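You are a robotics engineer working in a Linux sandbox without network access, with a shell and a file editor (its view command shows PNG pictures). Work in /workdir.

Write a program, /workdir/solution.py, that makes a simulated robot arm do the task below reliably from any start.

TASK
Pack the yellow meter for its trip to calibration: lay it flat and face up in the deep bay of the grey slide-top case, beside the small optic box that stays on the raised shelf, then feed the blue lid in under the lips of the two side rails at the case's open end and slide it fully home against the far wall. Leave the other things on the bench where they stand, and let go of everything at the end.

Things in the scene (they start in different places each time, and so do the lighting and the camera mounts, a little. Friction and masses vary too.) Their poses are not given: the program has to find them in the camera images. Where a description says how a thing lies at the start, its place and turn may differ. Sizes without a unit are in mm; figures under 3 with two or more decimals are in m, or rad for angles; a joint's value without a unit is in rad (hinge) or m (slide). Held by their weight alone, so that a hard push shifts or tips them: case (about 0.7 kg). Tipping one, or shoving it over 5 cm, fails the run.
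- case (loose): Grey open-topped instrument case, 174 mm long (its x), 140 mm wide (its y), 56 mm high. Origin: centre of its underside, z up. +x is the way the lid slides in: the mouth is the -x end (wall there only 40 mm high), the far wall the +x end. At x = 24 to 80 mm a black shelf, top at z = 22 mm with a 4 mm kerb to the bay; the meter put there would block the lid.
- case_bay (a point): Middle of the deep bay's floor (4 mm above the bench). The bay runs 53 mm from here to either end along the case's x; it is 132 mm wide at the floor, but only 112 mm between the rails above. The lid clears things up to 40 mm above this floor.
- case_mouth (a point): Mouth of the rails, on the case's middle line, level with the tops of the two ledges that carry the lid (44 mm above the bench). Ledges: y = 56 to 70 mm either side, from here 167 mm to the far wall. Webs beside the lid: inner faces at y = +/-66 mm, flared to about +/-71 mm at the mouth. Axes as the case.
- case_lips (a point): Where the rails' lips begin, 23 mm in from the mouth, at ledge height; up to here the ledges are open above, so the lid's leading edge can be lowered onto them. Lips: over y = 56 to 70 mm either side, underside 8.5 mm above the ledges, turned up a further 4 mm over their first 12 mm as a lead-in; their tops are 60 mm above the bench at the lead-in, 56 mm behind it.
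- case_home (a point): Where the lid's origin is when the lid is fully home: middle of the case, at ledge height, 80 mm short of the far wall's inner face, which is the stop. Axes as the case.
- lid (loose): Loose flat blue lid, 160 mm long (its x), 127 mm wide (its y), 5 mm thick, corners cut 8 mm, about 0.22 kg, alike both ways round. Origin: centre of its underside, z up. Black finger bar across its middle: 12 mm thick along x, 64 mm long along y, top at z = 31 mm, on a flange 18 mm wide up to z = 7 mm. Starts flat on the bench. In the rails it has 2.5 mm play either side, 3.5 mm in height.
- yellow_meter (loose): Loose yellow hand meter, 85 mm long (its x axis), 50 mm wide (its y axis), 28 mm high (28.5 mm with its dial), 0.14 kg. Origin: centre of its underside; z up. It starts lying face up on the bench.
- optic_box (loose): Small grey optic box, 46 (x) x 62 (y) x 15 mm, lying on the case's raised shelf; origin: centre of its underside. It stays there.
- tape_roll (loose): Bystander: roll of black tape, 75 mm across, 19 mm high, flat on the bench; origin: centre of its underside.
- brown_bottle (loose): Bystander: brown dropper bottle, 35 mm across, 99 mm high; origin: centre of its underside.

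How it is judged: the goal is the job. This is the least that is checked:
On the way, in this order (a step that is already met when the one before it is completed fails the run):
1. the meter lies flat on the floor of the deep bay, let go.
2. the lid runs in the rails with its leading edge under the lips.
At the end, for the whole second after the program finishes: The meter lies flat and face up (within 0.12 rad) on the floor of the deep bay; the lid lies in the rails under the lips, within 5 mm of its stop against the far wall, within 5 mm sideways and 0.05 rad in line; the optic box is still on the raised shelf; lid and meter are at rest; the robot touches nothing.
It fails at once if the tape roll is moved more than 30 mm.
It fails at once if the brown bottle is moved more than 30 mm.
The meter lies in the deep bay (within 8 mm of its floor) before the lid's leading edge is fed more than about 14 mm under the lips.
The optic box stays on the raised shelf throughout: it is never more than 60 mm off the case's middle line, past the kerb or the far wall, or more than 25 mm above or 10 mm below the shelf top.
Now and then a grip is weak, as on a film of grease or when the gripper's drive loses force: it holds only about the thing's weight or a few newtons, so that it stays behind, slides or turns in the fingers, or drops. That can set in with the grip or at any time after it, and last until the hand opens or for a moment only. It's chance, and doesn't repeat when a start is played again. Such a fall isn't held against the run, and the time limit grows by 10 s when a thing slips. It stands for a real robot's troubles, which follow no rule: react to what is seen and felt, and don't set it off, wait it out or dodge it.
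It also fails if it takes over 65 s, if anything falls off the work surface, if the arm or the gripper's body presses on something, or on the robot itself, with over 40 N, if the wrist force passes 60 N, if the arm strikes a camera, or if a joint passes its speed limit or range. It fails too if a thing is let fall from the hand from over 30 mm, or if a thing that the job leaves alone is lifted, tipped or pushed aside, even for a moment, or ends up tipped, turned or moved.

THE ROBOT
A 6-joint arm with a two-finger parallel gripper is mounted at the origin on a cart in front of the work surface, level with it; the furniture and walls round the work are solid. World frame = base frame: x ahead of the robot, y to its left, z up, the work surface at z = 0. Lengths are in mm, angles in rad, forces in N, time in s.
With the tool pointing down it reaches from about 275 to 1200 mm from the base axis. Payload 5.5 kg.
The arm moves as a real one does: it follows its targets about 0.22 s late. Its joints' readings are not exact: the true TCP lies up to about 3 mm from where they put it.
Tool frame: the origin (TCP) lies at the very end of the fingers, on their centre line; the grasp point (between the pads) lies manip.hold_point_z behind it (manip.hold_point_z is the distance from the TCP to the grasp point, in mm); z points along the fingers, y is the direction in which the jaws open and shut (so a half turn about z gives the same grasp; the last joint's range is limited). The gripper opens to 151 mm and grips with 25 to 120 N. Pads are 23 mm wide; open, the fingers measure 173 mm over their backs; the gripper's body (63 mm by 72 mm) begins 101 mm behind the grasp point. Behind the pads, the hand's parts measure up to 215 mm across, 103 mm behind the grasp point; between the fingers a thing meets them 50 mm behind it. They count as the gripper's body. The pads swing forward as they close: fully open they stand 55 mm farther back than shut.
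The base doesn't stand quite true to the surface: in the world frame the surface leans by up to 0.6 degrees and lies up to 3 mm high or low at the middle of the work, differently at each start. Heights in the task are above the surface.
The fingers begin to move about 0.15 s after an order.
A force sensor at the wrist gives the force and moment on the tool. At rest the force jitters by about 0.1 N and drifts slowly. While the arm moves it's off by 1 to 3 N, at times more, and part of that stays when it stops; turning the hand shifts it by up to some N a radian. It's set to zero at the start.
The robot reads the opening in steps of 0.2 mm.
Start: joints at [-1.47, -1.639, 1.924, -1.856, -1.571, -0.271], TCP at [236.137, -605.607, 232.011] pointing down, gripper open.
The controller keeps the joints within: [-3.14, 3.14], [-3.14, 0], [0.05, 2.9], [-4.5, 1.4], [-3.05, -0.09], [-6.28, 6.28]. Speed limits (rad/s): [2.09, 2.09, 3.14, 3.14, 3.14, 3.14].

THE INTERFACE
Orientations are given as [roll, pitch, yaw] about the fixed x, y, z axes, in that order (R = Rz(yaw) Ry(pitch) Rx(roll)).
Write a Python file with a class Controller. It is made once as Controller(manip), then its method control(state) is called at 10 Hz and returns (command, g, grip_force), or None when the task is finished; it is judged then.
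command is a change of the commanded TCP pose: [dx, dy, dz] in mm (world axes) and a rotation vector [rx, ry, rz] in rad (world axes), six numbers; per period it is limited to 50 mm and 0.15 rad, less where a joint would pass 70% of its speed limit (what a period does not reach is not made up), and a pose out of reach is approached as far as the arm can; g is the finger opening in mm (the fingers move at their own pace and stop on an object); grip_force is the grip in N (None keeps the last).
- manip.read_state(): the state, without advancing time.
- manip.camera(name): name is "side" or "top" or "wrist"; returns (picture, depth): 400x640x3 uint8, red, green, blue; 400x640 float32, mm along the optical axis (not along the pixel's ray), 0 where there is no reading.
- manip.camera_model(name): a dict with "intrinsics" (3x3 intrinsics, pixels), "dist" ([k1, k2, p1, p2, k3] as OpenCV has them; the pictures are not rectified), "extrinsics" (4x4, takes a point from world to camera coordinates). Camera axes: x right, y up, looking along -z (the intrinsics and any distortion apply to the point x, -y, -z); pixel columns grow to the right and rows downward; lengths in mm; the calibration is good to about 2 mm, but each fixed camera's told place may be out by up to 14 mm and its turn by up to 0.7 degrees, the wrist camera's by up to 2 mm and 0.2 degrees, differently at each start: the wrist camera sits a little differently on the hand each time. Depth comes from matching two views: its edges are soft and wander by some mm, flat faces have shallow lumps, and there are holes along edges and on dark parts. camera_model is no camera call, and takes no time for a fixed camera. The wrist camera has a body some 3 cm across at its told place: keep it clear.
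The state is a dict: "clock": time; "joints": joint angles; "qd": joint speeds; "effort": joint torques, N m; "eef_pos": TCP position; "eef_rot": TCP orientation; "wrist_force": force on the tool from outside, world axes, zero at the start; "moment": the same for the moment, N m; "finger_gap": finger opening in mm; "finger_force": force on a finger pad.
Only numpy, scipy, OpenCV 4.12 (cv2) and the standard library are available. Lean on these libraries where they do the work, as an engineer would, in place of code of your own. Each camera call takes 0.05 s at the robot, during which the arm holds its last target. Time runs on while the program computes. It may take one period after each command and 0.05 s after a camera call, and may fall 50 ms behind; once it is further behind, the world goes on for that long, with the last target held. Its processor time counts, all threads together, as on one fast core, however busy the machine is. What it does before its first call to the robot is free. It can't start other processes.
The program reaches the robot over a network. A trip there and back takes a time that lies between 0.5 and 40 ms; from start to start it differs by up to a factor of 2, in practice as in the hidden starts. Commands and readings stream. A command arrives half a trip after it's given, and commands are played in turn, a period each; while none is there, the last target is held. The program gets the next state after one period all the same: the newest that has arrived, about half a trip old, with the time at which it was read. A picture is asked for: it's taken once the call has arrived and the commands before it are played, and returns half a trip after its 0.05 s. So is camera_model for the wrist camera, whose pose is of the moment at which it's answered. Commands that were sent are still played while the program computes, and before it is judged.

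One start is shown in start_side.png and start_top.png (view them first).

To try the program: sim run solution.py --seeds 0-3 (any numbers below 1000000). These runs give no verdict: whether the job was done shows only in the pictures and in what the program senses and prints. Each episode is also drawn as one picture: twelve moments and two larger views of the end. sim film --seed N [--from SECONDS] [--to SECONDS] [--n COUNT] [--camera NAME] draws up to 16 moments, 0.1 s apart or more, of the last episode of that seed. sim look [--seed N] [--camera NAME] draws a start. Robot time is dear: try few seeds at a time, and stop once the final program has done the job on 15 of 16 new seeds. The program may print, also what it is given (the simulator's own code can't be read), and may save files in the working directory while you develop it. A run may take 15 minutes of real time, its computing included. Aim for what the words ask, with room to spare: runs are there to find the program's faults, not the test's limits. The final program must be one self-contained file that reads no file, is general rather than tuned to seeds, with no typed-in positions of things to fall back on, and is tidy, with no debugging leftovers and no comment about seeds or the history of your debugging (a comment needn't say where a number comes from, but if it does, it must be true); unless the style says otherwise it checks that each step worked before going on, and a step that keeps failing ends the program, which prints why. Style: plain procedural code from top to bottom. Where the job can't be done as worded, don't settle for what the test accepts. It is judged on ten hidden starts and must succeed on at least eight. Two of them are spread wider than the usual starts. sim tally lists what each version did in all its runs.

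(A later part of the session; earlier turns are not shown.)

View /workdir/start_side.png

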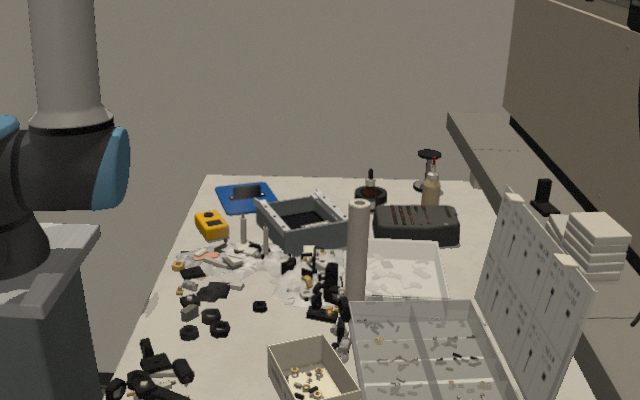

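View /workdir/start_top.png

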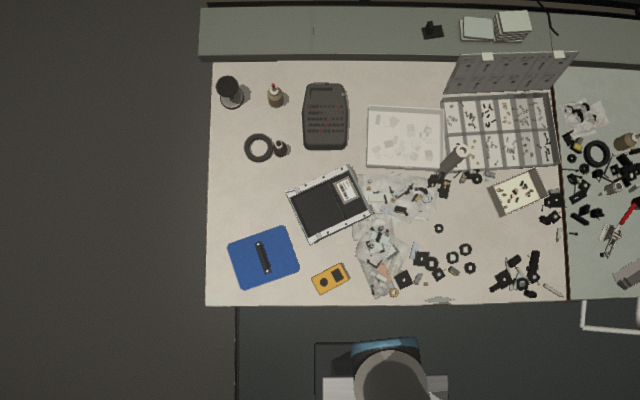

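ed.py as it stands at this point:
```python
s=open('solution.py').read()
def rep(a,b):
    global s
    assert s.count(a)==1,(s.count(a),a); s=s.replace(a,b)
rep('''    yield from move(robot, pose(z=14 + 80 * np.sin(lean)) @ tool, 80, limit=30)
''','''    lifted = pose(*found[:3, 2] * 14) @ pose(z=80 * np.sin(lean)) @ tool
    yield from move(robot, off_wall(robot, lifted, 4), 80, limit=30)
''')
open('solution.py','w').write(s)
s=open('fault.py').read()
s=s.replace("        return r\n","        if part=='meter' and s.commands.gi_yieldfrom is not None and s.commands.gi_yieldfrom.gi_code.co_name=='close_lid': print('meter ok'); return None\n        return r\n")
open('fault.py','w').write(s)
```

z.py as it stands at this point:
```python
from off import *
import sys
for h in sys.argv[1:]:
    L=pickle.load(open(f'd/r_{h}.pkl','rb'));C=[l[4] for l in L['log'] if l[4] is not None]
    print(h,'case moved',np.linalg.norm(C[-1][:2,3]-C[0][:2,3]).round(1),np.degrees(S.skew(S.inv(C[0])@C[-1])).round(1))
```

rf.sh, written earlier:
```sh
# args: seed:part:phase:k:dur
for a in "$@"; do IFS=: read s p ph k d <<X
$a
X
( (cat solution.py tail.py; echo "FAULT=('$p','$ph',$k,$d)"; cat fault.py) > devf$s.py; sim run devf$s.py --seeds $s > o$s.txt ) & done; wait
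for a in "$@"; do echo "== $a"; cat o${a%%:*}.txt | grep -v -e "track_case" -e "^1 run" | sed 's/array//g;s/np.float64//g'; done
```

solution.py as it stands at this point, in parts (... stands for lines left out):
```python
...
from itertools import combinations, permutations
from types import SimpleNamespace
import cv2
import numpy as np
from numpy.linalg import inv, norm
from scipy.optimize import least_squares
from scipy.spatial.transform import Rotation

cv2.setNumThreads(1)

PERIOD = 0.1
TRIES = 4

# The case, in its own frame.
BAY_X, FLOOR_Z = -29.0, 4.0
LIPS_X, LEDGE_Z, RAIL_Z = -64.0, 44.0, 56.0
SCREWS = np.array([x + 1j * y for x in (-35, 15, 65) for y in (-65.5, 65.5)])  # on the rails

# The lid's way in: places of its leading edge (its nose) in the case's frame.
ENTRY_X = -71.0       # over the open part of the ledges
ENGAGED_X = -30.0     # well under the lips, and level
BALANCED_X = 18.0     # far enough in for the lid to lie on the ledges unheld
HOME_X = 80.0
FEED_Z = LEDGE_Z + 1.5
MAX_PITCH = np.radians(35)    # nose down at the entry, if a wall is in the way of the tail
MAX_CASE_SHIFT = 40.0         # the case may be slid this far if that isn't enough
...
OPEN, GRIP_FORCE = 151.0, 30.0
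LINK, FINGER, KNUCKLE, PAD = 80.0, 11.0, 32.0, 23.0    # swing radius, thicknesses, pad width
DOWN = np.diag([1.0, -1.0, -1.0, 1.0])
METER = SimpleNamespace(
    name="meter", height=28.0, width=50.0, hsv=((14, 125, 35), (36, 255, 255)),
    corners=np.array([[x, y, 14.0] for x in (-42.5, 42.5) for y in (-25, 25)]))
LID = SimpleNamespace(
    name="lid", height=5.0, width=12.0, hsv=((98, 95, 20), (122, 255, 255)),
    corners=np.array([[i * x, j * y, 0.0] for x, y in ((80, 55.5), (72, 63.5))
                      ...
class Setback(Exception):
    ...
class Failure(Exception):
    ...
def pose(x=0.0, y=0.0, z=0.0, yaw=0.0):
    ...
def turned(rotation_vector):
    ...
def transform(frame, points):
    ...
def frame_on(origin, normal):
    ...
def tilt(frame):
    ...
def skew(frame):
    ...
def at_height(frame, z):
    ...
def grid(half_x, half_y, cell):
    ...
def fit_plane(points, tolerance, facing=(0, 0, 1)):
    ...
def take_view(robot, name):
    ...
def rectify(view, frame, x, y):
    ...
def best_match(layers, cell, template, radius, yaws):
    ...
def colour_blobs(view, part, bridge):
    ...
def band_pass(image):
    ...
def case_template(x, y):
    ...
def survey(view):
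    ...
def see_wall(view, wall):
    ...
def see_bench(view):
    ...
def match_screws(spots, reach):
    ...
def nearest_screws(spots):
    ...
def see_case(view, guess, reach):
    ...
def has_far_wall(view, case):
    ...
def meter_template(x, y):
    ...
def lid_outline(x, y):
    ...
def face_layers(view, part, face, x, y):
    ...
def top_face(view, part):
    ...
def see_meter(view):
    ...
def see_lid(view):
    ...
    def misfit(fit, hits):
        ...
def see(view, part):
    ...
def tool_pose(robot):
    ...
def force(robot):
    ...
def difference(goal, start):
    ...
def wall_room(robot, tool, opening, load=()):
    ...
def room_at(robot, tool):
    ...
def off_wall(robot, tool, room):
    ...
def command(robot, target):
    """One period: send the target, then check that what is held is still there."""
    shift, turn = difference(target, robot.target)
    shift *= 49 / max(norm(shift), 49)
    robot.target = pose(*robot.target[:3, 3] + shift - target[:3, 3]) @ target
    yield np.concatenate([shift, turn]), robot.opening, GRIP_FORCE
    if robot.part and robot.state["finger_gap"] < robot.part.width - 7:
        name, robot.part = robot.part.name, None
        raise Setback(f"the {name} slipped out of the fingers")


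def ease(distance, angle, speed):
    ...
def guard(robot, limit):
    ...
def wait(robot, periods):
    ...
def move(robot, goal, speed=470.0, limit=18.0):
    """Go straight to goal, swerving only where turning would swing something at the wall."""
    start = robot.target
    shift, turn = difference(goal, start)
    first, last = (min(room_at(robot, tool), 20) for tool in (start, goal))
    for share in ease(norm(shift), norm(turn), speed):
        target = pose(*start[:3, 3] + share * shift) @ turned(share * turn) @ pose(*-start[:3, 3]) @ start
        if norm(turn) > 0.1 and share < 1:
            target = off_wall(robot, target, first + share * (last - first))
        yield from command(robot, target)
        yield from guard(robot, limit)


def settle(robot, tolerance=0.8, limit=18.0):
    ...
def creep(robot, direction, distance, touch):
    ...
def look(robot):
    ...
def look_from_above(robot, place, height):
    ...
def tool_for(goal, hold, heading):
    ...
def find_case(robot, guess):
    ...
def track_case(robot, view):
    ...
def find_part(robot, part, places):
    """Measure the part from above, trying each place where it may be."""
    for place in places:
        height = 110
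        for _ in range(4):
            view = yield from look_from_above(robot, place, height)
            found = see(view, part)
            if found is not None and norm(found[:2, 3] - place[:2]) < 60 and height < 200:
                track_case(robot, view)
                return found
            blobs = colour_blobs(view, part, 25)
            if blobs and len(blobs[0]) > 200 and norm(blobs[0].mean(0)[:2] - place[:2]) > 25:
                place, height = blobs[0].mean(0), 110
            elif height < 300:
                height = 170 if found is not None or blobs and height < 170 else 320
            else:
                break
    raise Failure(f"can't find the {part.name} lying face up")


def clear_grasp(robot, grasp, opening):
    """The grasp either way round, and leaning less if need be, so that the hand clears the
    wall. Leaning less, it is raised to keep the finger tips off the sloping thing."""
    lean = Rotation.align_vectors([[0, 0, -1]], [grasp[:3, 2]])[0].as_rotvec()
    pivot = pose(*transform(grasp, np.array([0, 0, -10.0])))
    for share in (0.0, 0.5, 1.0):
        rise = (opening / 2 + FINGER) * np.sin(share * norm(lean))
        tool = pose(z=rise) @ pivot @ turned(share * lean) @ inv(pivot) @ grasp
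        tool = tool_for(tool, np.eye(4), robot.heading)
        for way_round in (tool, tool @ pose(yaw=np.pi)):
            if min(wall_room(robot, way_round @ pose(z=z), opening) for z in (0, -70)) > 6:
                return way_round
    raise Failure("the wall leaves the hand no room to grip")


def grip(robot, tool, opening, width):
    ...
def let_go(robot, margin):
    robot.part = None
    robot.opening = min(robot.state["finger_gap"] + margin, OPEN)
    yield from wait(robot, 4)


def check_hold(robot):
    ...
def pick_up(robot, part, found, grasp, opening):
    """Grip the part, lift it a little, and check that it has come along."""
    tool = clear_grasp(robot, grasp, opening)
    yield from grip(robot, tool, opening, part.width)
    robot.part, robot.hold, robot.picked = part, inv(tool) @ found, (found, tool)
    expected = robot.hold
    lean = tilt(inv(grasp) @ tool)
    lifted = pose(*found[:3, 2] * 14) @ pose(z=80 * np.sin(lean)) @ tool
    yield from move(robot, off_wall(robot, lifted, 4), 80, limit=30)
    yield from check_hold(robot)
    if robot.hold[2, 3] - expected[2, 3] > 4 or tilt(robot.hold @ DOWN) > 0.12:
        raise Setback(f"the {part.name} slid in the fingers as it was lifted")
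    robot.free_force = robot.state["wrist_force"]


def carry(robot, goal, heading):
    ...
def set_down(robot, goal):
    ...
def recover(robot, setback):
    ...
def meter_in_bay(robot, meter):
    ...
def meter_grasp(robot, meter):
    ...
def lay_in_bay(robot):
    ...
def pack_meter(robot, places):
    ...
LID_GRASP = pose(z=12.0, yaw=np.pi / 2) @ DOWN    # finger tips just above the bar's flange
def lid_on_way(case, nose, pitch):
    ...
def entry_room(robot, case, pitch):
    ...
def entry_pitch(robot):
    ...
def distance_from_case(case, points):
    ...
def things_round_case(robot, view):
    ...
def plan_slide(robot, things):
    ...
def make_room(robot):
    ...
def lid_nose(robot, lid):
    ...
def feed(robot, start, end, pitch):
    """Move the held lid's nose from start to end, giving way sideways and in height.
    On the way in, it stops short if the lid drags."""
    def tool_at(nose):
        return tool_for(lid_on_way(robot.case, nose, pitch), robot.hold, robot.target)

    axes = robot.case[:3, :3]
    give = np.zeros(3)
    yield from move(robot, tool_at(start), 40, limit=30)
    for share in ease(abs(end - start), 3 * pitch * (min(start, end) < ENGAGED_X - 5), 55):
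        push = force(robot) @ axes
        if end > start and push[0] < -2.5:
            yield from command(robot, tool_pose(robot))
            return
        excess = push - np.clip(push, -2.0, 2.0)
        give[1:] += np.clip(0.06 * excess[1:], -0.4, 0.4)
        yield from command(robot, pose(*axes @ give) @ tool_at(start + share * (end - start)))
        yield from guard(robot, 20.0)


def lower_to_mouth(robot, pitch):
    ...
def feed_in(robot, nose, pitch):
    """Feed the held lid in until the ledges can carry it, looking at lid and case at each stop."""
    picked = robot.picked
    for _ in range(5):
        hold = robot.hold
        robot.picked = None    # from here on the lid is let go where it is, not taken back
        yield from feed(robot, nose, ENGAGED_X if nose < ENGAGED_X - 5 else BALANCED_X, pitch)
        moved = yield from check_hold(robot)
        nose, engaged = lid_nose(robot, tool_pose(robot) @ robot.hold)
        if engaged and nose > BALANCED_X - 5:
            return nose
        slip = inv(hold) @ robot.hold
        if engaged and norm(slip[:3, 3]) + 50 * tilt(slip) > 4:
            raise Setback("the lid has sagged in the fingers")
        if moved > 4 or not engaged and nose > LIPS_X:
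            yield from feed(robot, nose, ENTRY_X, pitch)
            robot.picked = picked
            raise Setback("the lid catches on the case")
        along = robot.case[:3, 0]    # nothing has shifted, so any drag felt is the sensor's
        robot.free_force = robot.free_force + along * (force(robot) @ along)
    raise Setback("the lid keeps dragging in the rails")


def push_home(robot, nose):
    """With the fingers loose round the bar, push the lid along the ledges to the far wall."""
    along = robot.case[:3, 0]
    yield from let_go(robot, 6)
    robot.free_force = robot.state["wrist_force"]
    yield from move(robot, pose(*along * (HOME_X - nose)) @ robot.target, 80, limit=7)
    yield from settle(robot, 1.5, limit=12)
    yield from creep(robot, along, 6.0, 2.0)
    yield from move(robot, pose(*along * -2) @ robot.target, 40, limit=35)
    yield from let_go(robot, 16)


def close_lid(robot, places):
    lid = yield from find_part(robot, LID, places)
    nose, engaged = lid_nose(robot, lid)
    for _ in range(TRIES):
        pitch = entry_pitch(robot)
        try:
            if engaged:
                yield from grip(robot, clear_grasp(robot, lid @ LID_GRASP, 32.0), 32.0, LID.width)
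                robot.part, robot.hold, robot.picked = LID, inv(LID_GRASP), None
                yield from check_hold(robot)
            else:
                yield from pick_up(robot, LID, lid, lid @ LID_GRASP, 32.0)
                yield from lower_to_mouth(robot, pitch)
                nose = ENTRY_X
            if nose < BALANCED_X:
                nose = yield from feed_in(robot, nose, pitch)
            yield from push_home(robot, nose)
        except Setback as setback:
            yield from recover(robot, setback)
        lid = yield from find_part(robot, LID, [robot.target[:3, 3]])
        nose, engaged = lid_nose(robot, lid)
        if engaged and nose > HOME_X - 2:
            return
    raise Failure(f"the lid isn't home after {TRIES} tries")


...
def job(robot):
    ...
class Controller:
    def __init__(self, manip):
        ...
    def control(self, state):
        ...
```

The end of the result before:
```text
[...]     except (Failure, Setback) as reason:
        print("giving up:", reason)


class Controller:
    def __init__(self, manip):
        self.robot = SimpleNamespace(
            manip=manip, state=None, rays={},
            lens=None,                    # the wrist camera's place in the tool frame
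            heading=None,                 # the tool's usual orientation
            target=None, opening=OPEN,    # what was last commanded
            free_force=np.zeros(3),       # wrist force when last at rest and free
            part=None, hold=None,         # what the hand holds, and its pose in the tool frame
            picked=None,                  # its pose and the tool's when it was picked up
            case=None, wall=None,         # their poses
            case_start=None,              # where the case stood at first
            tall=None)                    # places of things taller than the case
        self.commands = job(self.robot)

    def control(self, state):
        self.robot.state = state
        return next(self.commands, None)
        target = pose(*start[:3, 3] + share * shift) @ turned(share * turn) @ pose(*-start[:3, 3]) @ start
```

```bash
cd /workdir; grep -A3 -B3 setback o151.txt; cat > ed.py <<'E'
s=open('solution.py').read()
def rep(a,b):
    global s
    assert s.count(a)==1,(s.count(a),a); s=s.replace(a,b)
rep('''        target = pose(*start[:3, 3] + share * shift) @ turned(share * turn) @ pose(*-start[:3, 3]) @ start
''','''        target = turned(share * turn) @ start
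        target[:3, 3] = start[:3, 3] + share * shift
''')
rep('''    for share in ease(abs(end - start), 3 * pitch * (min(start, end) < ENGAGED_X - 5), 55):
''','''    _, turn = difference(tool_at(end), tool_at(start))
    for share in ease(abs(end - start), 3 * norm(turn), 55):
''')
rep('''    picked = robot.picked
    for _ in range(5):
        hold = robot.hold
        robot.picked = None    # from here on the lid is let go where it is, not taken back
''','''    for _ in range(5):
        hold = robot.hold
''')
rep('''            yield from feed(robot, nose, ENTRY_X, pitch)
            robot.picked = picked
''','')
rep('''def push_home(robot, nose):''','''def leave_rails(robot, pitch):
    """After a setback: let go of a held lid that the rails can keep, or else draw it out."""
    if robot.part is None:
        return
    nose, engaged = lid_nose(robot, robot.target @ robot.hold)
    if engaged and nose > ENGAGED_X - 18 or robot.picked is None:
        yield from let_go(robot, 14)
    else:
        yield from feed(robot, nose, ENTRY_X, pitch)


def push_home(robot, nose):''')
rep('''                nose = yield from feed_in(robot, nose, pitch)
''','''                try:
                    nose = yield from feed_in(robot, nose, pitch)
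                except Setback:
                    yield from leave_rails(robot, pitch)
                    raise
''')
rep('''    shift *= 49 / max(norm(shift), 49)
''','''    shift *= MAX_STEP / max(norm(shift), MAX_STEP)
''')
rep("PERIOD = 0.1\n","PERIOD = 0.1\nMAX_STEP = 49.0    # per period, just within what the arm accepts\n")
rep('''    """Measure the part from above, trying each place where it may be."""''','''    """Measure the part from above, trying each place where it may be. If it is off to
    one side the camera moves over it; if it doesn't show, the camera looks from higher up."""''')
rep('''height = 170 if found is not None or blobs and height < 170 else 320''','''height = 170 if blobs and height < 170 else 320''')
rep('''    robot.opening = min(robot.state["finger_gap"] + margin, OPEN)''','''    robot.opening = min(robot.state["finger_gap"] + margin, OPEN)''')
open('solution.py','w').write(s)
E
python3 ed.py; bash rf.sh 14:lid:feed_in/feed:10:4 13:lid:carry:14:3 23:lid:feed_in/feed:9:4 11:lid:feed_in/feed:22:3 | grep -v "'meter"
```

```text
      16.4 entry_pitch (0, np.float64(59.4), np.float64(59.4))
      19.7 see ('lid', array([-217.5,  -53.8,   -0.3,    0.2,    0. ,  155.8]), array([  0.1,   0.1,  25.3,   0.1,   0.1, -90. ]))
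      19.7 track_case 0.0
    setback: the lid slid in the fingers as it was lifted
      22.3 see ('lid', array([-218. ,  -53.9,   -0.5,    0.2,    0.1,  155.9]), None)
      22.3 track_case 0.75
      22.3 entry_pitch (0, np.float64(59.7), np.float64(59.7))
== 14:lid:feed_in/feed:10:4
seed 14: ran (67.36 s, 1.2 s of it while the program computed)
  peaks (forces smoothed over 0.04 s; joint_speed as a share of its limit): {'wrist_N': 11.09, 'joint_speed': 0.51}
  printed:
      17.4 see ('lid', ([-153.9, -162.1,   -0.5,    0.2,    0. ,  151.1]), None)
      17.4 entry_pitch (35, (-9.9), (10.8))
      20.7 see ('lid', ([-153.8, -162.4,   12.9,    0.1,    0. ,  151. ]), ([ -0.6,   1.7,  12.5,  -0.1,   0. , -89.9]))
      22.8 see ('lid', ([-136.5,   -0.1,  121.5,   -0.1,  -34.9, -179.9]), ([ -0.5,   1.9,  12.4,  -0.1,  -0. , -90.1]))
      FAULT 24.8 [-129.6    0.    92.6]
    setback: the lid slipped out of the fingers
      27.2 see ('lid', ([-144.4,   -2.1,   25.2,    0.9,   18.3, -177.5]), None)
      27.2 entry_pitch (35, (-9.2), (11.5))
      34.4 see ('lid', ([-144.6,   -5.4,   62. ,    0.6,   16.2, -177.7]), ([ -0.2,  -5.8,  20.3,   0.6, -16.2,  90. ]))
    setback: the lid slid in the fingers as it was lifted
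    setback: the lid slipped out of the fingers
      39.2 see ('lid', ([-144.7,   -7.8,   23.8,    0.8,   17.8, -178.2]), None)
      39.2 entry_pitch (35, (-9.8), (10.9))
      46.4 see ('lid', ([-148. ,  -10.6,   60.5,    0.6,   14.6, -178.3]), ([ -0.5,  -5.1,  20.3,   0.6, -14.6,  89.9]))
    setback: the lid slid in the fingers as it was lifted
      52.6 see ('lid', ([-145.2,   -6.5,   23.7,    0.4,   17.8, -179.2]), None)
      52.6 entry_pitch (30, (-8.5), (8.5))
      59.8 see ('lid', ([-148.5,   -9.5,   60.4,    0.3,   14.6, -179.3]), ([ -0.5,  -5.1,  20.3,   0.3, -14.6,  90. ]))
    setback: the lid slid in the fingers as it was lifted
      65.9 see ('lid', ([-144.3,   -5.6,   24. ,    0.3,   17.9, -179.6]), None)
    giving up: the lid isn't home after 4 tries
    log 60acaf
seed 14 drawn, picture: /workdir/pics/film_67_14.png
== 13:lid:carry:14:3
seed 13: ran (42.78 s, 1.08 s of it while the program computed)
  peaks (forces smoothed over 0.04 s; joint_speed as a share of its limit): {'wrist_N': 8.72, 'joint_speed': 0.51}
  printed:
      17.5 see ('lid', ([-196.5,    4.8,   -0.8,    0.1,   -0.1, -118.1]), None)
      17.5 entry_pitch (0, (57.6), (57.6))
      22.4 see ('lid', ([-197.1,    4.2,   12.7,    0. ,   -0.2, -118.1]), ([-0.6,  2.5, 12.8, -0.1,  0.1, 89.9]))
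      FAULT 23.7 [-186.4    4.5   88.2]
    setback: the lid slipped out of the fingers
      25.9 see ('lid', ([-176.6,    2.5,   -0. ,   -0. ,    0.1,  109.7]), None)
      25.9 entry_pitch (0, (57.8), (57.8))
      29.9 see ('lid', ([-178.3,   -0.8,   10.3,   -0. ,    0.2,  109.8]), ([ -2. ,   2.5,  15.1,  -0. ,  -0. , -90.1]))
      32.3 see ('lid', ([-151.3,   -0.4,   75.6,    0.1,    0. ,  180. ]), ([ -2. ,   2.5,  15. ,   0.1,  -0. , -90.1]))
      35.1 see ('lid', ([-110.2,   -0.2,   45.3,    0. ,   -0. ,  180. ]), ([ -1.9,   2.6,  15. ,   0.1,   0. , -90.1]))
      37.0 see ('lid', ([ -62.2,   -0.2,   45.2,   -0. ,   -0. , -180. ]), ([ -1.9,   2.7,  15. ,   0.1,   0. , -90.1]))
      41.4 see ('lid', ([   0.6,   -0. ,   44.4,    0. ,    0. , -179.7]), None)
    done: the meter is in the bay and the lid is home
    log 24241e
seed 13 drawn, picture: /workdir/pics/film_68_13.png
== 23:lid:feed_in/feed:9:4
seed 23: ran (47.13 s, 1.23 s of it while the program computed)
  peaks (forces smoothed over 0.04 s; joint_speed as a share of its limit): {'wrist_N': 17.68, 'joint_speed': 0.48}
  printed:
      17.2 see ('lid', ([-157.9,  -93.5,   -0.6,    0. ,    0.1,  101.2]), None)
      17.2 entry_pitch (0, (70.2), (70.2))
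      21.4 see ('lid', ([-158.9,  -94.1,   12.7,    0.3,    0. ,  101.2]), ([ -1.2,   1.6,  12.8,   0.3,   0.1, -90. ]))
    setback: the lid slipped out of the fingers
      24.4 see ('lid', ([-157.7,  -77.7,   -0. ,    0. ,    0.2,  114.7]), None)
      24.4 entry_pitch (0, (70.6), (70.6))
      28.2 see ('lid', ([-158.2,  -79.8,   12.8,    0.2,    0. ,  114.8]), ([ -1.1,   1.6,  12.9,   0.2,   0.1, -90. ]))
      30.6 see ('lid', ([-150.9,   -0.4,   76.6,    0. ,    0. ,  180. ]), ([ -1.2,   1.6,  12.9,   0.2,   0.1, -90. ]))
      FAULT 32.5 [-138.3    0.9   58.2]
      33.4 see ('lid', ([-119.7,    0.2,   40. ,    0.2,    5.6,  179.9]), ([ -1.2,   4.3,  18.6,   0.4,  -5.5, -90. ]))
    setback: the lid has sagged in the fingers
      35.5 see ('lid', ([-124.6,    0.1,   40. ,    0.1,    6.1,  179.9]), None)
      35.5 entry_pitch (0, (75.8), (75.8))
      38.1 see ('lid', ([-123.4,    0.4,   39.2,    0.1,    6.2,  179.8]), ([ -0.1,   1.7,  12.8,  -0. ,  -0.1, -89.9]))
      39.5 see ('lid', ([-110.2,   -0.2,   45.1,    0. ,   -0.1, -179.9]), ([ -0.1,   1.7,  12.7,  -0. ,   0.1, -90. ]))
      41.4 see ('lid', ([-62.2,  -0.3,  44.7,   0. ,   0. , 180. ]), ([ -0.1,   1.8,  12.7,  -0. ,   0. , -90. ]))
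      45.7 see ('lid', ([   0.2,   -0.5,   44.3,    0.1,   -0. , -179.8]), None)
    done: the meter is in the bay and the lid is home
    log ecc624
seed 23 drawn, picture: /workdir/pics/film_70_23.png
== 11:lid:feed_in/feed:22:3
seed 11: ran (34.19 s, 0.97 s of it while the program computed)
  peaks (forces smoothed over 0.04 s; joint_speed as a share of its limit): {'wrist_N': 10.28, 'joint_speed': 0.55}
  printed:
      17.4 see ('lid', ([-158.1,  -68.5,   -0.6,   -0. ,    0.1,  108.4]), None)
      17.4 entry_pitch (0, (40.1), (40.1))
      21.4 see ('lid', ([-160.2,  -69.9,   12.7,    0.3,    0.1,  108.5]), ([ -2.7,   2.1,  12.8,   0.3,   0. , -90.1]))
      23.7 see ('lid', ([-150.9,   -0.4,   76.4,    0. ,    0. ,  180. ]), ([ -2.7,   2.1,  12.8,   0.3,  -0. , -90.1]))
      26.6 see ('lid', ([-110.2,   -0.2,   45.3,   -0. ,   -0. ,  180. ]), ([ -2.7,   2.2,  12.8,   0.3,   0. , -90.1]))
      FAULT 27.4 [-99.1   2.5  58.1]
      28.5 see ('lid', ([ -62.1,   -0.4,   44. ,    0.2,    0.1, -180. ]), ([ -3. ,   2.4,  14.8,   0.4,  -0.1, -90.1]))
      32.8 see ('lid', ([   0.4,   -0.3,   44.2,    0.1,    0. , -179.9]), None)
    done: the meter is in the bay and the lid is home
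    log bc61dd
seed 11 drawn, picture: /workdir/pics/film_69_11.png
```

```bash
cd /workdir; cat > ed.py <<'E'
s=open('solution.py').read()
def rep(a,b):
    global s
    assert s.count(a)==1,(s.count(a),a); s=s.replace(a,b)
rep("for share in (0.0, 0.5, 1.0):\n        rise = (opening / 2 + FINGER) * np.sin(share * norm(lean))","for share in np.linspace(0, 1, 5):\n        rise = max((opening / 2 + FINGER) * np.sin(share * norm(lean)) - 4, 0)")
rep("tilt(robot.hold @ DOWN) > 0.12:","tilt(robot.hold @ DOWN) > lean + 0.12:")
open('solution.py','w').write(s)
E
python3 ed.py; bash rf.sh 14:lid:feed_in/feed:10:4 7:lid:lower_to_mouth/move:5:3 | grep -v "'meter"; python3 z.py 60acaf f48776
```

```text
== 14:lid:feed_in/feed:10:4
seed 14: ran (49.01 s, 1.24 s of it while the program computed)
  peaks (forces smoothed over 0.04 s; joint_speed as a share of its limit): {'wrist_N': 11.29, 'joint_speed': 0.51}
  printed:
      16.9 see ('lid', ([-153.8, -162.3,   -0.5,    0.2,    0.1,  151.2]), None)
      16.9 entry_pitch (35, (-9.7), (10.9))
      20.3 see ('lid', ([-153.7, -162.4,   13. ,    0.1,    0.1,  151.1]), ([ -0.6,   1.7,  12.5,  -0.2,   0. , -89.9]))
      22.3 see ('lid', ([-136.4,   -0.2,  121.6,    0.1,  -35. , -179.8]), ([ -0.5,   1.8,  12.4,  -0. ,   0. , -90.1]))
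      FAULT 24.4 [-129.6    0.    92.5]
    setback: the lid slipped out of the fingers
      26.8 see ('lid', ([-144.3,   -2.2,   25.1,    0.9,   18.3, -177.6]), None)
      26.8 entry_pitch (35, (-9.3), (11.4))
      33.9 see ('lid', ([-147.3,   -5.7,   60.5,    0.7,    9.7, -177.8]), ([-0.2, -2.9, 17.8,  0.6, -9.7, 90.1]))
      38.0 see ('lid', ([-135.3,   -0.2,  120.2,   -0.1,  -31.2, -179.8]), ([ -0.2,  -1.1,  18.5,  -0.7,   5.9, -90.1]))
      41.5 see ('lid', ([-110.4,   -0.3,   45.3,    0. ,   -0.1,  179.9]), ([ -0.2,  -1.2,  18.5,  -0.7,   6. , -90. ]))
      43.5 see ('lid', ([ -62.2,   -0.2,   45.2,   -0. ,   -0. , -180. ]), ([ -0.2,  -1.2,  18.5,  -0.7,   6.1, -90. ]))
      47.6 see ('lid', ([  0.3,  -0.5,  44.3,   0.1,  -0. , 179.8]), None)
    done: the meter is in the bay and the lid is home
    log 60acaf
seed 14 drawn, picture: /workdir/pics/film_71_14.png
== 7:lid:lower_to_mouth/move:5:3
seed 7: ran (47.74 s, 1.22 s of it while the program computed)
  peaks (forces smoothed over 0.04 s; joint_speed as a share of its limit): {'wrist_N': 11.08, 'joint_speed': 0.52}
  printed:
      16.9 see ('lid', ([-149.6,  -82.6,   -1.2,   -0. ,    0.2,   96.1]), None)
      16.9 entry_pitch (20, (2.6), (11.8))
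      21.1 see ('lid', ([-150. ,  -82.7,   12.9,    0.2,   -0. ,   96.2]), ([ -0.3,   0.7,  12.3,   0.2,   0.2, -90.1]))
      23.8 see ('lid', ([-146.3,   -0.4,  102.4,    0.1,  -19.9,  180. ]), ([ -0.6,   0.9,  12.3,   0.3,   0.2, -90.2]))
      FAULT 24.2 [-143.1    0.4  104.4]
    setback: the lid slipped out of the fingers
      26.3 see ('lid', ([-156.5,   -0.1,   22.3,    0.3,   16.9, -179.6]), None)
      26.3 entry_pitch (15, (3.4), (8.6))
    setback: the lid slipped out of the fingers
      31.5 see ('lid', ([-157.3,   -2.2,   22.3,    0.1,   16.7,  179.5]), None)
      31.5 entry_pitch (15, (3.5), (8.7))
      35.8 see ('lid', ([-156.7,   -5.5,   55.7,    0.4,    9.5,  179.9]), ([ -0.4,   5. ,  16.5,   0.3,  -8.8, -90.2]))
      37.2 see ('lid', ([-148.9,   -0.2,   95.8,   -0. ,  -16. , -180. ]), ([ -0.4,   4.7,  16.7,   0.3,  -7.8, -90.2]))
      40.1 see ('lid', ([-110.4,   -0.2,   45.3,   -0. ,   -0.1,  179.9]), ([ -0.5,   4.6,  16.8,   0.2,  -7.8, -90.1]))
      42.0 see ('lid', ([ -62.1,   -0.1,   45.4,   -0. ,   -0. , -180. ]), ([ -0.5,   4.7,  16.7,   0.2,  -7.7, -90.1]))
      46.3 see ('lid', ([  -0.3,   -0.4,   44. ,    0.1,    0.1, -179.7]), None)
    done: the meter is in the bay and the lid is home
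    log f48776
seed 7 drawn, picture: /workdir/pics/film_72_7.png
60acaf case moved 1.2 0.1
f48776 case moved 1.8 -0.1
```

```bash
cd /workdir; python3 -m pyflakes solution.py 2>/dev/null; awk 'length>104' solution.py; md5sum solution.py; for k in 0 4 8 12; do sim run solution.py --seeds $((5000+k))-$((5003+k)) > f$k.txt & done; wait; cat f0.txt f4.txt f8.txt f12.txt | grep -v -e "printed:" -e drawn
python3 - <<'E'
import cv2,glob,numpy as np
T=[]
for s in range(5000,5016):
    im=cv2.imread(sorted(glob.glob(f'/workdir/pics/film_*_{s}.png'))[-1])[675:]
    t=np.hstack([im[:400,100:560],im[80:350,780:1000].repeat(1,0)[:270].copy()[np.linspace(0,269,400).astype(int)][:,np.linspace(0,219,326).astype(int)]])
    T.append(cv2.putText(cv2.resize(t,None,fx=.62,fy=.62,interpolation=cv2.INTER_AREA),str(s),(5,240),0,.7,(0,0,255),2))
cv2.imwrite('/workdir/m.png',np.vstack([np.hstack(T[k:k+4]) for k in range(0,16,4)]))
E
```

View /workdir/m.png

```text
4ed42574113704efa45c694d8086eeac  solution.py
seed 5000: ran (35.78 s, 0.98 s of it while the program computed)
  peaks (forces smoothed over 0.04 s; joint_speed as a share of its limit): {'wrist_N': 17.18, 'joint_speed': 0.48}
    done: the meter is in the bay and the lid is home
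seed 5001: ran (33.01 s, 0.88 s of it while the program computed)
  peaks (forces smoothed over 0.04 s; joint_speed as a share of its limit): {'wrist_N': 12.58, 'joint_speed': 0.47}
    done: the meter is in the bay and the lid is home
seed 5002: ran (32.17 s, 1.13 s of it while the program computed)
  peaks (forces smoothed over 0.04 s; joint_speed as a share of its limit): {'wrist_N': 9.58, 'joint_speed': 0.47}
    done: the meter is in the bay and the lid is home
seed 5003: ran (33.8 s, 0.55 s of it while the program computed)
  peaks (forces smoothed over 0.04 s; joint_speed as a share of its limit): {'wrist_N': 11.37, 'joint_speed': 0.46}
    done: the meter is in the bay and the lid is home
4 run
seed 5004: ran (39.57 s, 0.63 s of it while the program computed)
  peaks (forces smoothed over 0.04 s; joint_speed as a share of its limit): {'wrist_N': 12.86, 'joint_speed': 0.49}
    no room for the lid: sliding the case 34 mm and turning it 0.00 rad
    done: the meter is in the bay and the lid is home
seed 5005: ran (35.55 s, 0.6 s of it while the program computed)
  peaks (forces smoothed over 0.04 s; joint_speed as a share of its limit): {'wrist_N': 9.24, 'joint_speed': 0.47}
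    done: the meter is in the bay and the lid is home
seed 5006: ran (33.06 s, 0.68 s of it while the program computed)
  peaks (forces smoothed over 0.04 s; joint_speed as a share of its limit): {'wrist_N': 17.1, 'joint_speed': 0.46}
    done: the meter is in the bay and the lid is home
seed 5007: ran (31.63 s, 0.88 s of it while the program computed)
  peaks (forces smoothed over 0.04 s; joint_speed as a share of its limit): {'wrist_N': 17.74, 'joint_speed': 0.46}
    done: the meter is in the bay and the lid is home
4 run
seed 5008: ran (40.23 s, 0.62 s of it while the program computed)
  peaks (forces smoothed over 0.04 s; joint_speed as a share of its limit): {'wrist_N': 9.52, 'joint_speed': 0.48}
    setback: the lid slipped out of the fingers
    done: the meter is in the bay and the lid is home
seed 5009: ran (32.2 s, 0.75 s of it while the program computed)
  peaks (forces smoothed over 0.04 s; joint_speed as a share of its limit): {'wrist_N': 11.04, 'joint_speed': 0.46}
    done: the meter is in the bay and the lid is home
seed 5010: ran (33.14 s, 0.77 s of it while the program computed)
  peaks (forces smoothed over 0.04 s; joint_speed as a share of its limit): {'wrist_N': 11.37, 'joint_speed': 0.49}
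    done: the meter is in the bay and the lid is home
seed 5011: refused: the simulator gave no answer (it ran too long, or crashed on this scene)
4 run; prints shown for 3 of 4 runs
seed 5012: ran (34.54 s, 0.62 s of it while the program computed)
  peaks (forces smoothed over 0.04 s; joint_speed as a share of its limit): {'wrist_N': 12.13, 'joint_speed': 0.49}
    done: the meter is in the bay and the lid is home
seed 5013: ran (31.68 s, 0.68 s of it while the program computed)
  peaks (forces smoothed over 0.04 s; joint_speed as a share of its limit): {'wrist_N': 12.86, 'joint_speed': 0.47}
    done: the meter is in the bay and the lid is home
seed 5014: refused: the simulator gave no answer (it ran too long, or crashed on this scene)
seed 5015: ran (33.42 s, 0.75 s of it while the program computed)
  peaks (forces smoothed over 0.04 s; joint_speed as a share of its limit): {'wrist_N': 10.4, 'joint_speed': 0.47}
    done: the meter is in the bay and the lid is home
4 run
Traceback (most recent call last):
  File "<stdin>", line 4, in <module>
IndexError: list index out of range
```

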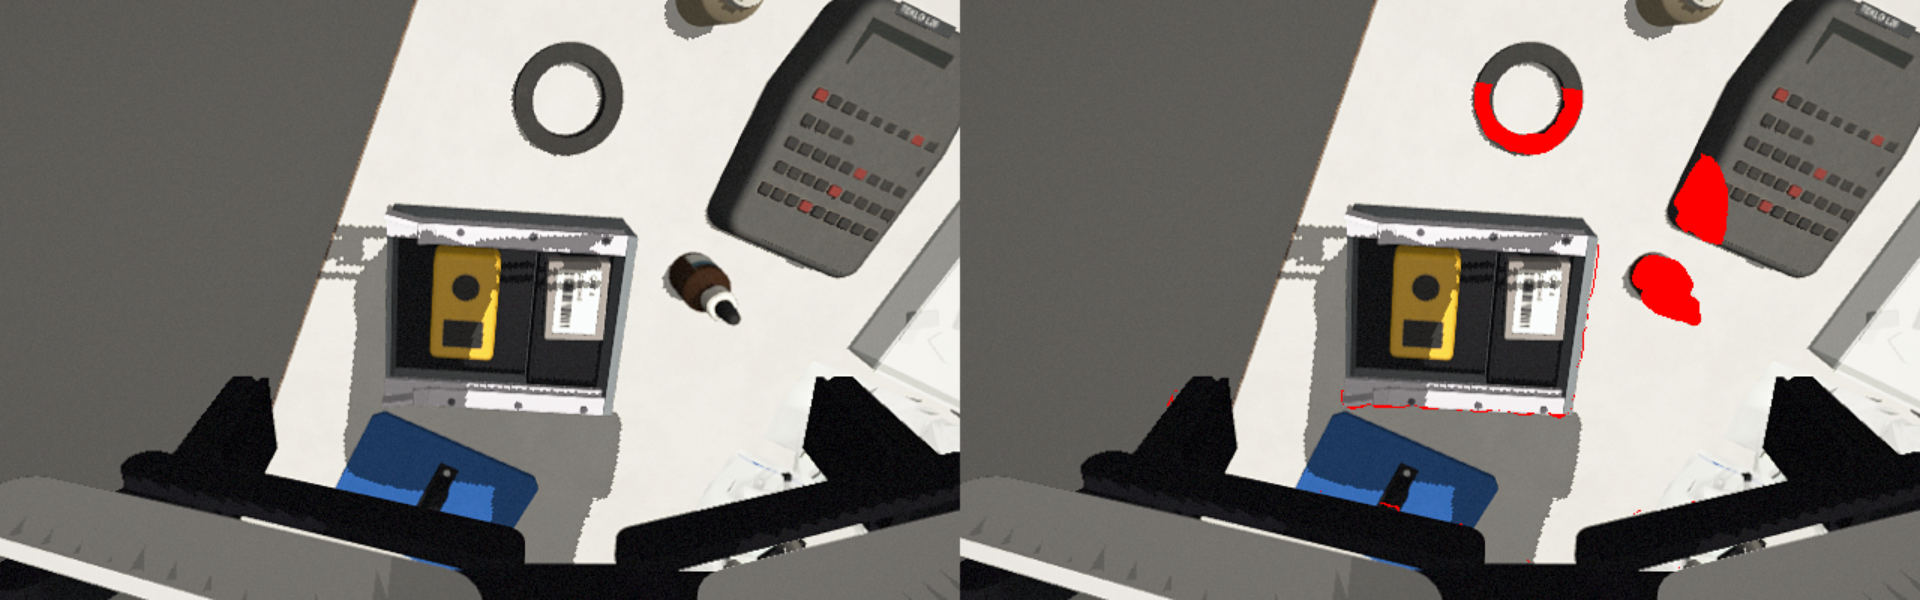

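```bash
cd /workdir; time sim run solution.py --seeds 5011; time sim run solution.py --seeds 5014; ls pics | grep _50; sim tally | tail -15
```

```text
seed 5011: ran (38.84 s, 0.67 s of it while the program computed)
  peaks (forces smoothed over 0.04 s; joint_speed as a share of its limit): {'wrist_N': 11.77, 'joint_speed': 0.47}
  printed:
    setback: the lid slid in the fingers as it was lifted
    done: the meter is in the bay and the lid is home
seed 5011 drawn, picture: /workdir/pics/film_89_5011.png
1 run
seed 5014: ran (30.61 s, 0.85 s of it while the program computed)
  peaks (forces smoothed over 0.04 s; joint_speed as a share of its limit): {'wrist_N': 11.56, 'joint_speed': 0.44}
  printed:
    done: the meter is in the bay and the lid is home
seed 5014 drawn, picture: /workdir/pics/film_90_5014.png
1 run
film_50_23.png
film_76_5000.png
film_76_5001.png
film_76_5002.png
film_76_5003.png
film_82_5004.png
film_82_5005.png
film_82_5006.png
film_82_5007.png
film_85_5012.png
film_85_5013.png
film_85_5015.png
film_87_5008.png
film_87_5009.png
film_87_5010.png
film_89_5011.png
film_90_5014.png
versions 1-15: 54 runs
version 16, devf3.py: 1 runs, on seeds 3; peak wrist force 8 N, highest fall 19 mm, largest shift of a thing to be left alone 0 mm
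version 17, devf18.py: 1 runs, on seeds 18; peak wrist force 8 N, highest fall 14 mm, largest shift of a thing to be left alone 0 mm
version 18, devf10.py: 1 runs, on seeds 10; peak wrist force 6 N, highest fall 11 mm, largest shift of a thing to be left alone 0 mm
version 19, devf21.py: 1 runs, on seeds 21; peak wrist force 12 N, highest fall 11 mm, largest shift of a thing to be left alone 0 mm
version 20, dev.py: 8 runs, on seeds 6,80,84,86,101,131-132,151; peak wrist force 16 N, highest fall 0 mm, largest shift of a thing to be left alone 0 mm
version 21, devf11.py: 1 runs, on seeds 11; peak wrist force 10 N, highest fall 0 mm, largest shift of a thing to be left alone 0 mm
version 22, devf13.py: 1 runs, on seeds 13; peak wrist force 9 N, highest fall 47 mm, largest shift of a thing to be left alone 0 mm
version 23, devf23.py: 1 runs, on seeds 23; peak wrist force 18 N, highest fall 46 mm, largest shift of a thing to be left alone 0 mm
version 24, devf14.py: 1 runs, on seeds 14; peak wrist force 11 N, highest fall 28 mm, largest shift of a thing to be left alone 0 mm
version 25, devf14.py: 1 runs, on seeds 14; peak wrist force 11 N, highest fall 16 mm, largest shift of a thing to be left alone 0 mm
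version 26, devf7.py: 1 runs, on seeds 7; peak wrist force 11 N, highest fall 28 mm, largest shift of a thing to be left alone 0 mm
version 27, solution.py as it stands: 16 runs, on seeds 5000-5015; peak wrist force 18 N, highest fall 37 mm, largest shift of a thing to be left alone 0 mm

real	0m43.425s
user	0m0.019s
sys	0m0.017s

real	0m31.984s
user	0m0.030s
sys	0m0.008s
```

```bash
cd /workdir; python3 - <<'E'
import cv2,glob,numpy as np
T=[]
for s in range(5000,5016):
    im=cv2.imread(sorted(glob.glob(f'/workdir/pics/film_*_{s}.png'))[-1])[675:]
    t=np.hstack([im[:400,100:560],cv2.resize(im[80:350,780:1000],(326,400))])
    T.append(cv2.putText(cv2.resize(t,None,fx=.62,fy=.62,interpolation=cv2.INTER_AREA),str(s),(5,240),0,.7,(0,0,255),2))
cv2.imwrite('/workdir/m.png',np.vstack([np.hstack(T[k:k+4]) for k in range(0,16,4)]))
E
p=$(sim film --seed 5008 --from 19 --to 27 --n 16 --camera wrist | grep -o '/workdir.*png'); cp $p m2.png; md5sum solution.py
```

View /workdir/m.png

View /workdir/m2.png

```text
4ed42574113704efa45c694d8086eeac  solution.py
```

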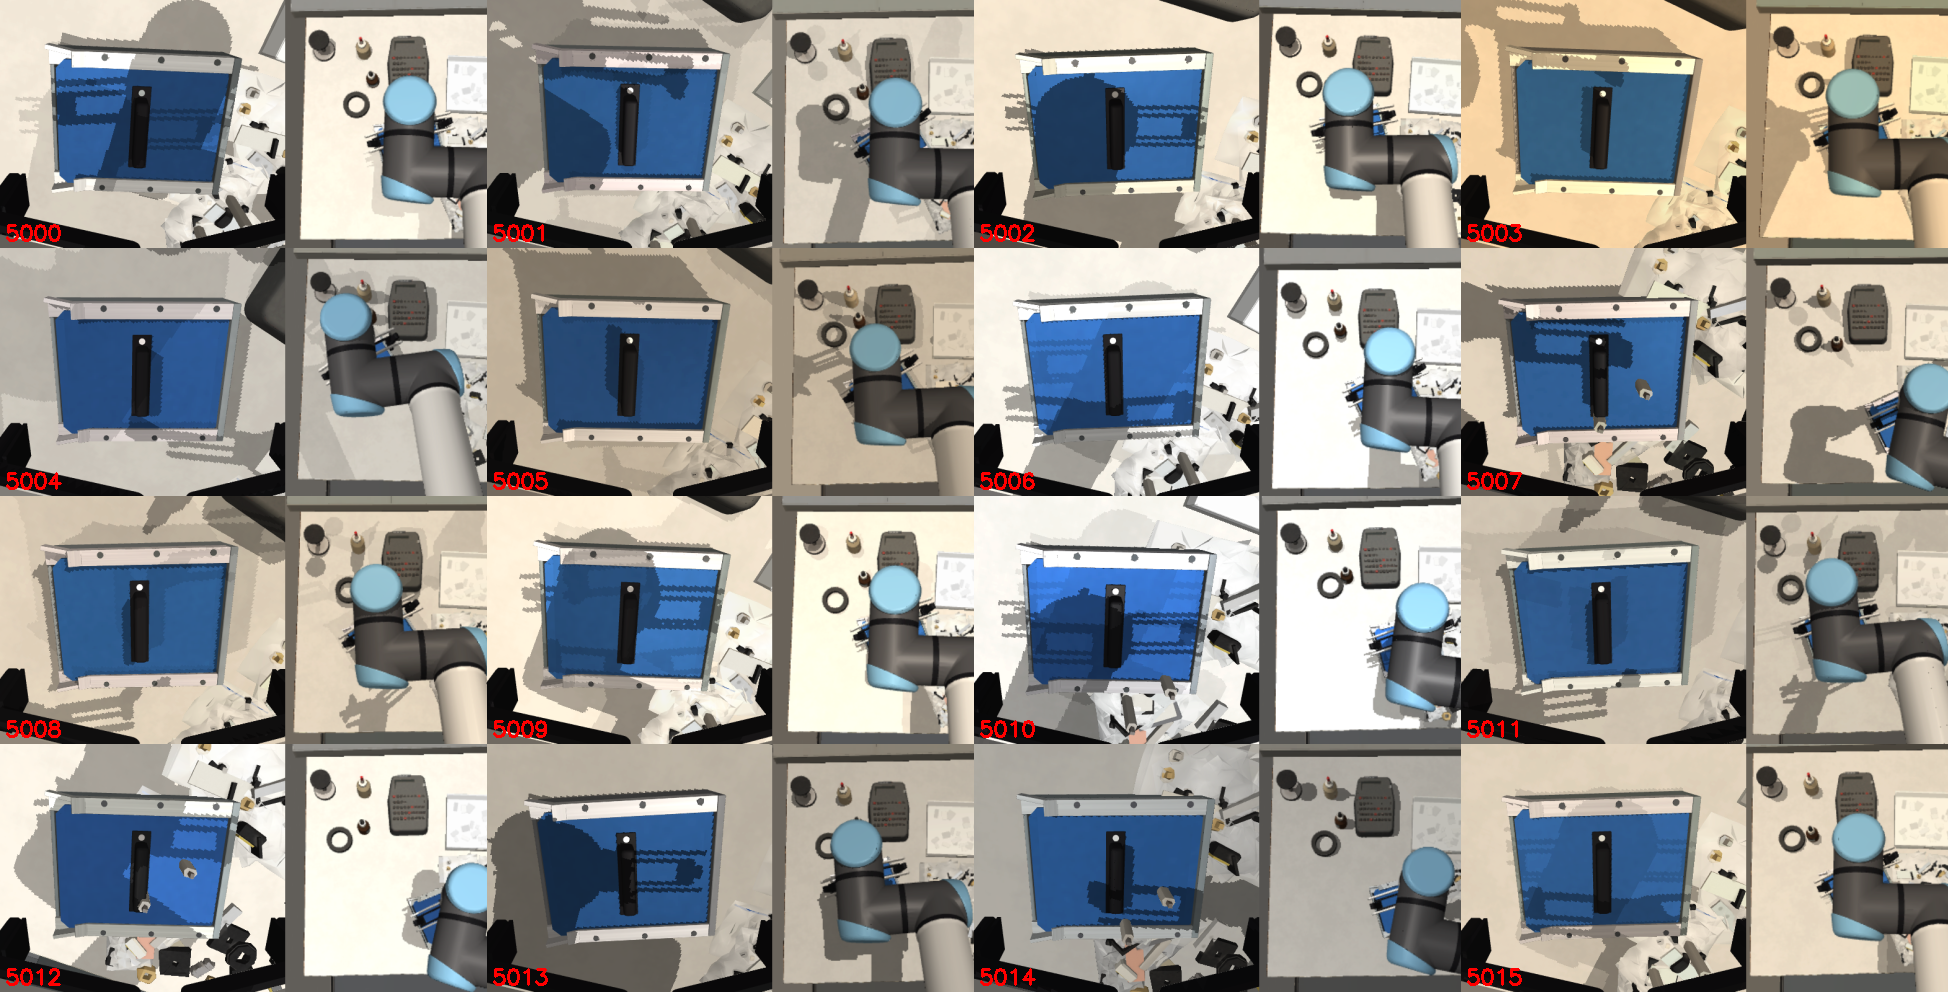

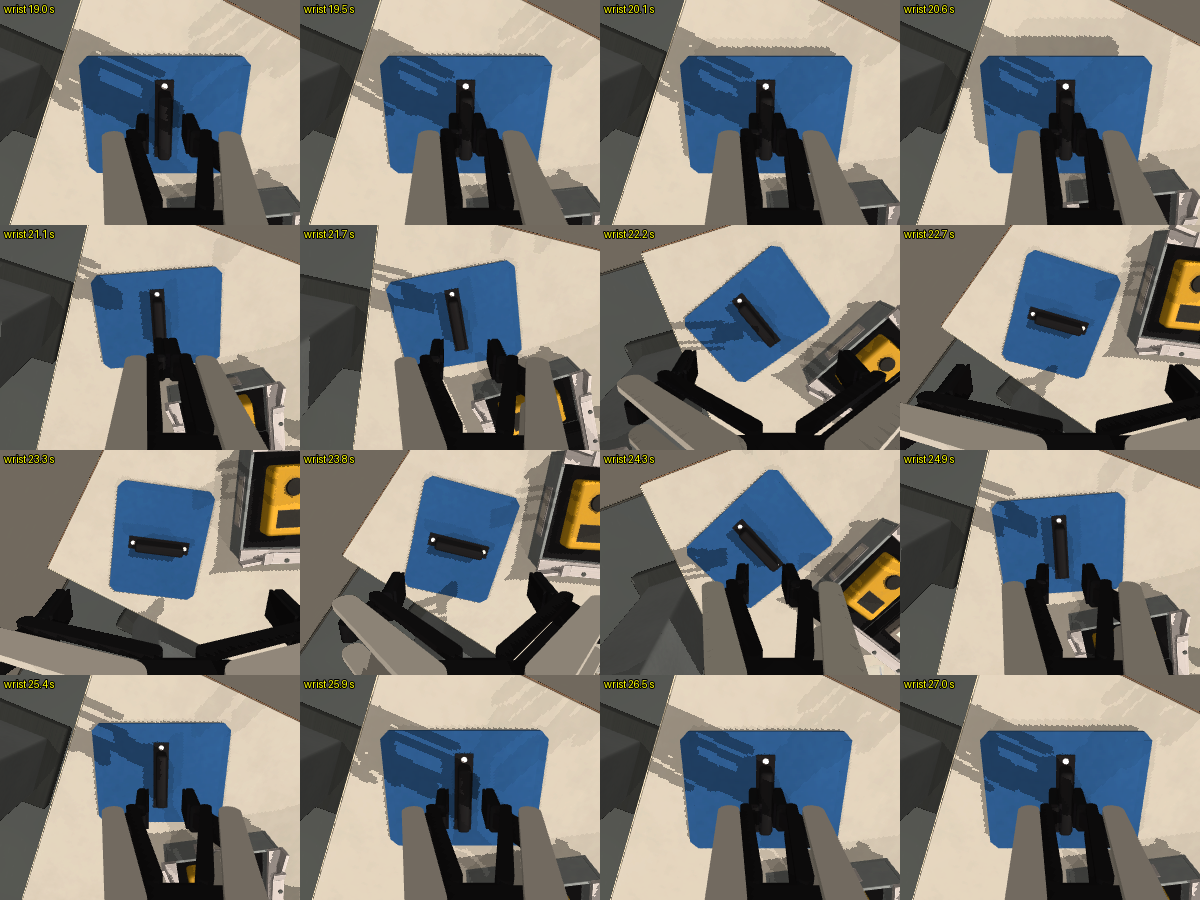

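```bash
cd /workdir; sim run solution.py --seeds 5008; sim tally | tail -1; mkdir -p scratch; mv d L *.txt *.sh m*.png scratch/; for f in *.py; do [ $f = solution.py ] || mv $f scratch/; done; rm -rf __pycache__; ls
```

```text
seed 5008: ran (33.17 s, 0.74 s of it while the program computed)
  peaks (forces smoothed over 0.04 s; joint_speed as a share of its limit): {'wrist_N': 15.39, 'joint_speed': 0.48}
  printed:
    done: the meter is in the bay and the lid is home
seed 5008 drawn, picture: /workdir/pics/film_91_5008.png
1 run
version 27, solution.py as it stands: 17 runs, on seeds 5000-5015; peak wrist force 18 N, highest fall 37 mm, largest shift of a thing to be left alone 0 mm
pics
scratch
solution.py
start_side.png
start_top.png
```

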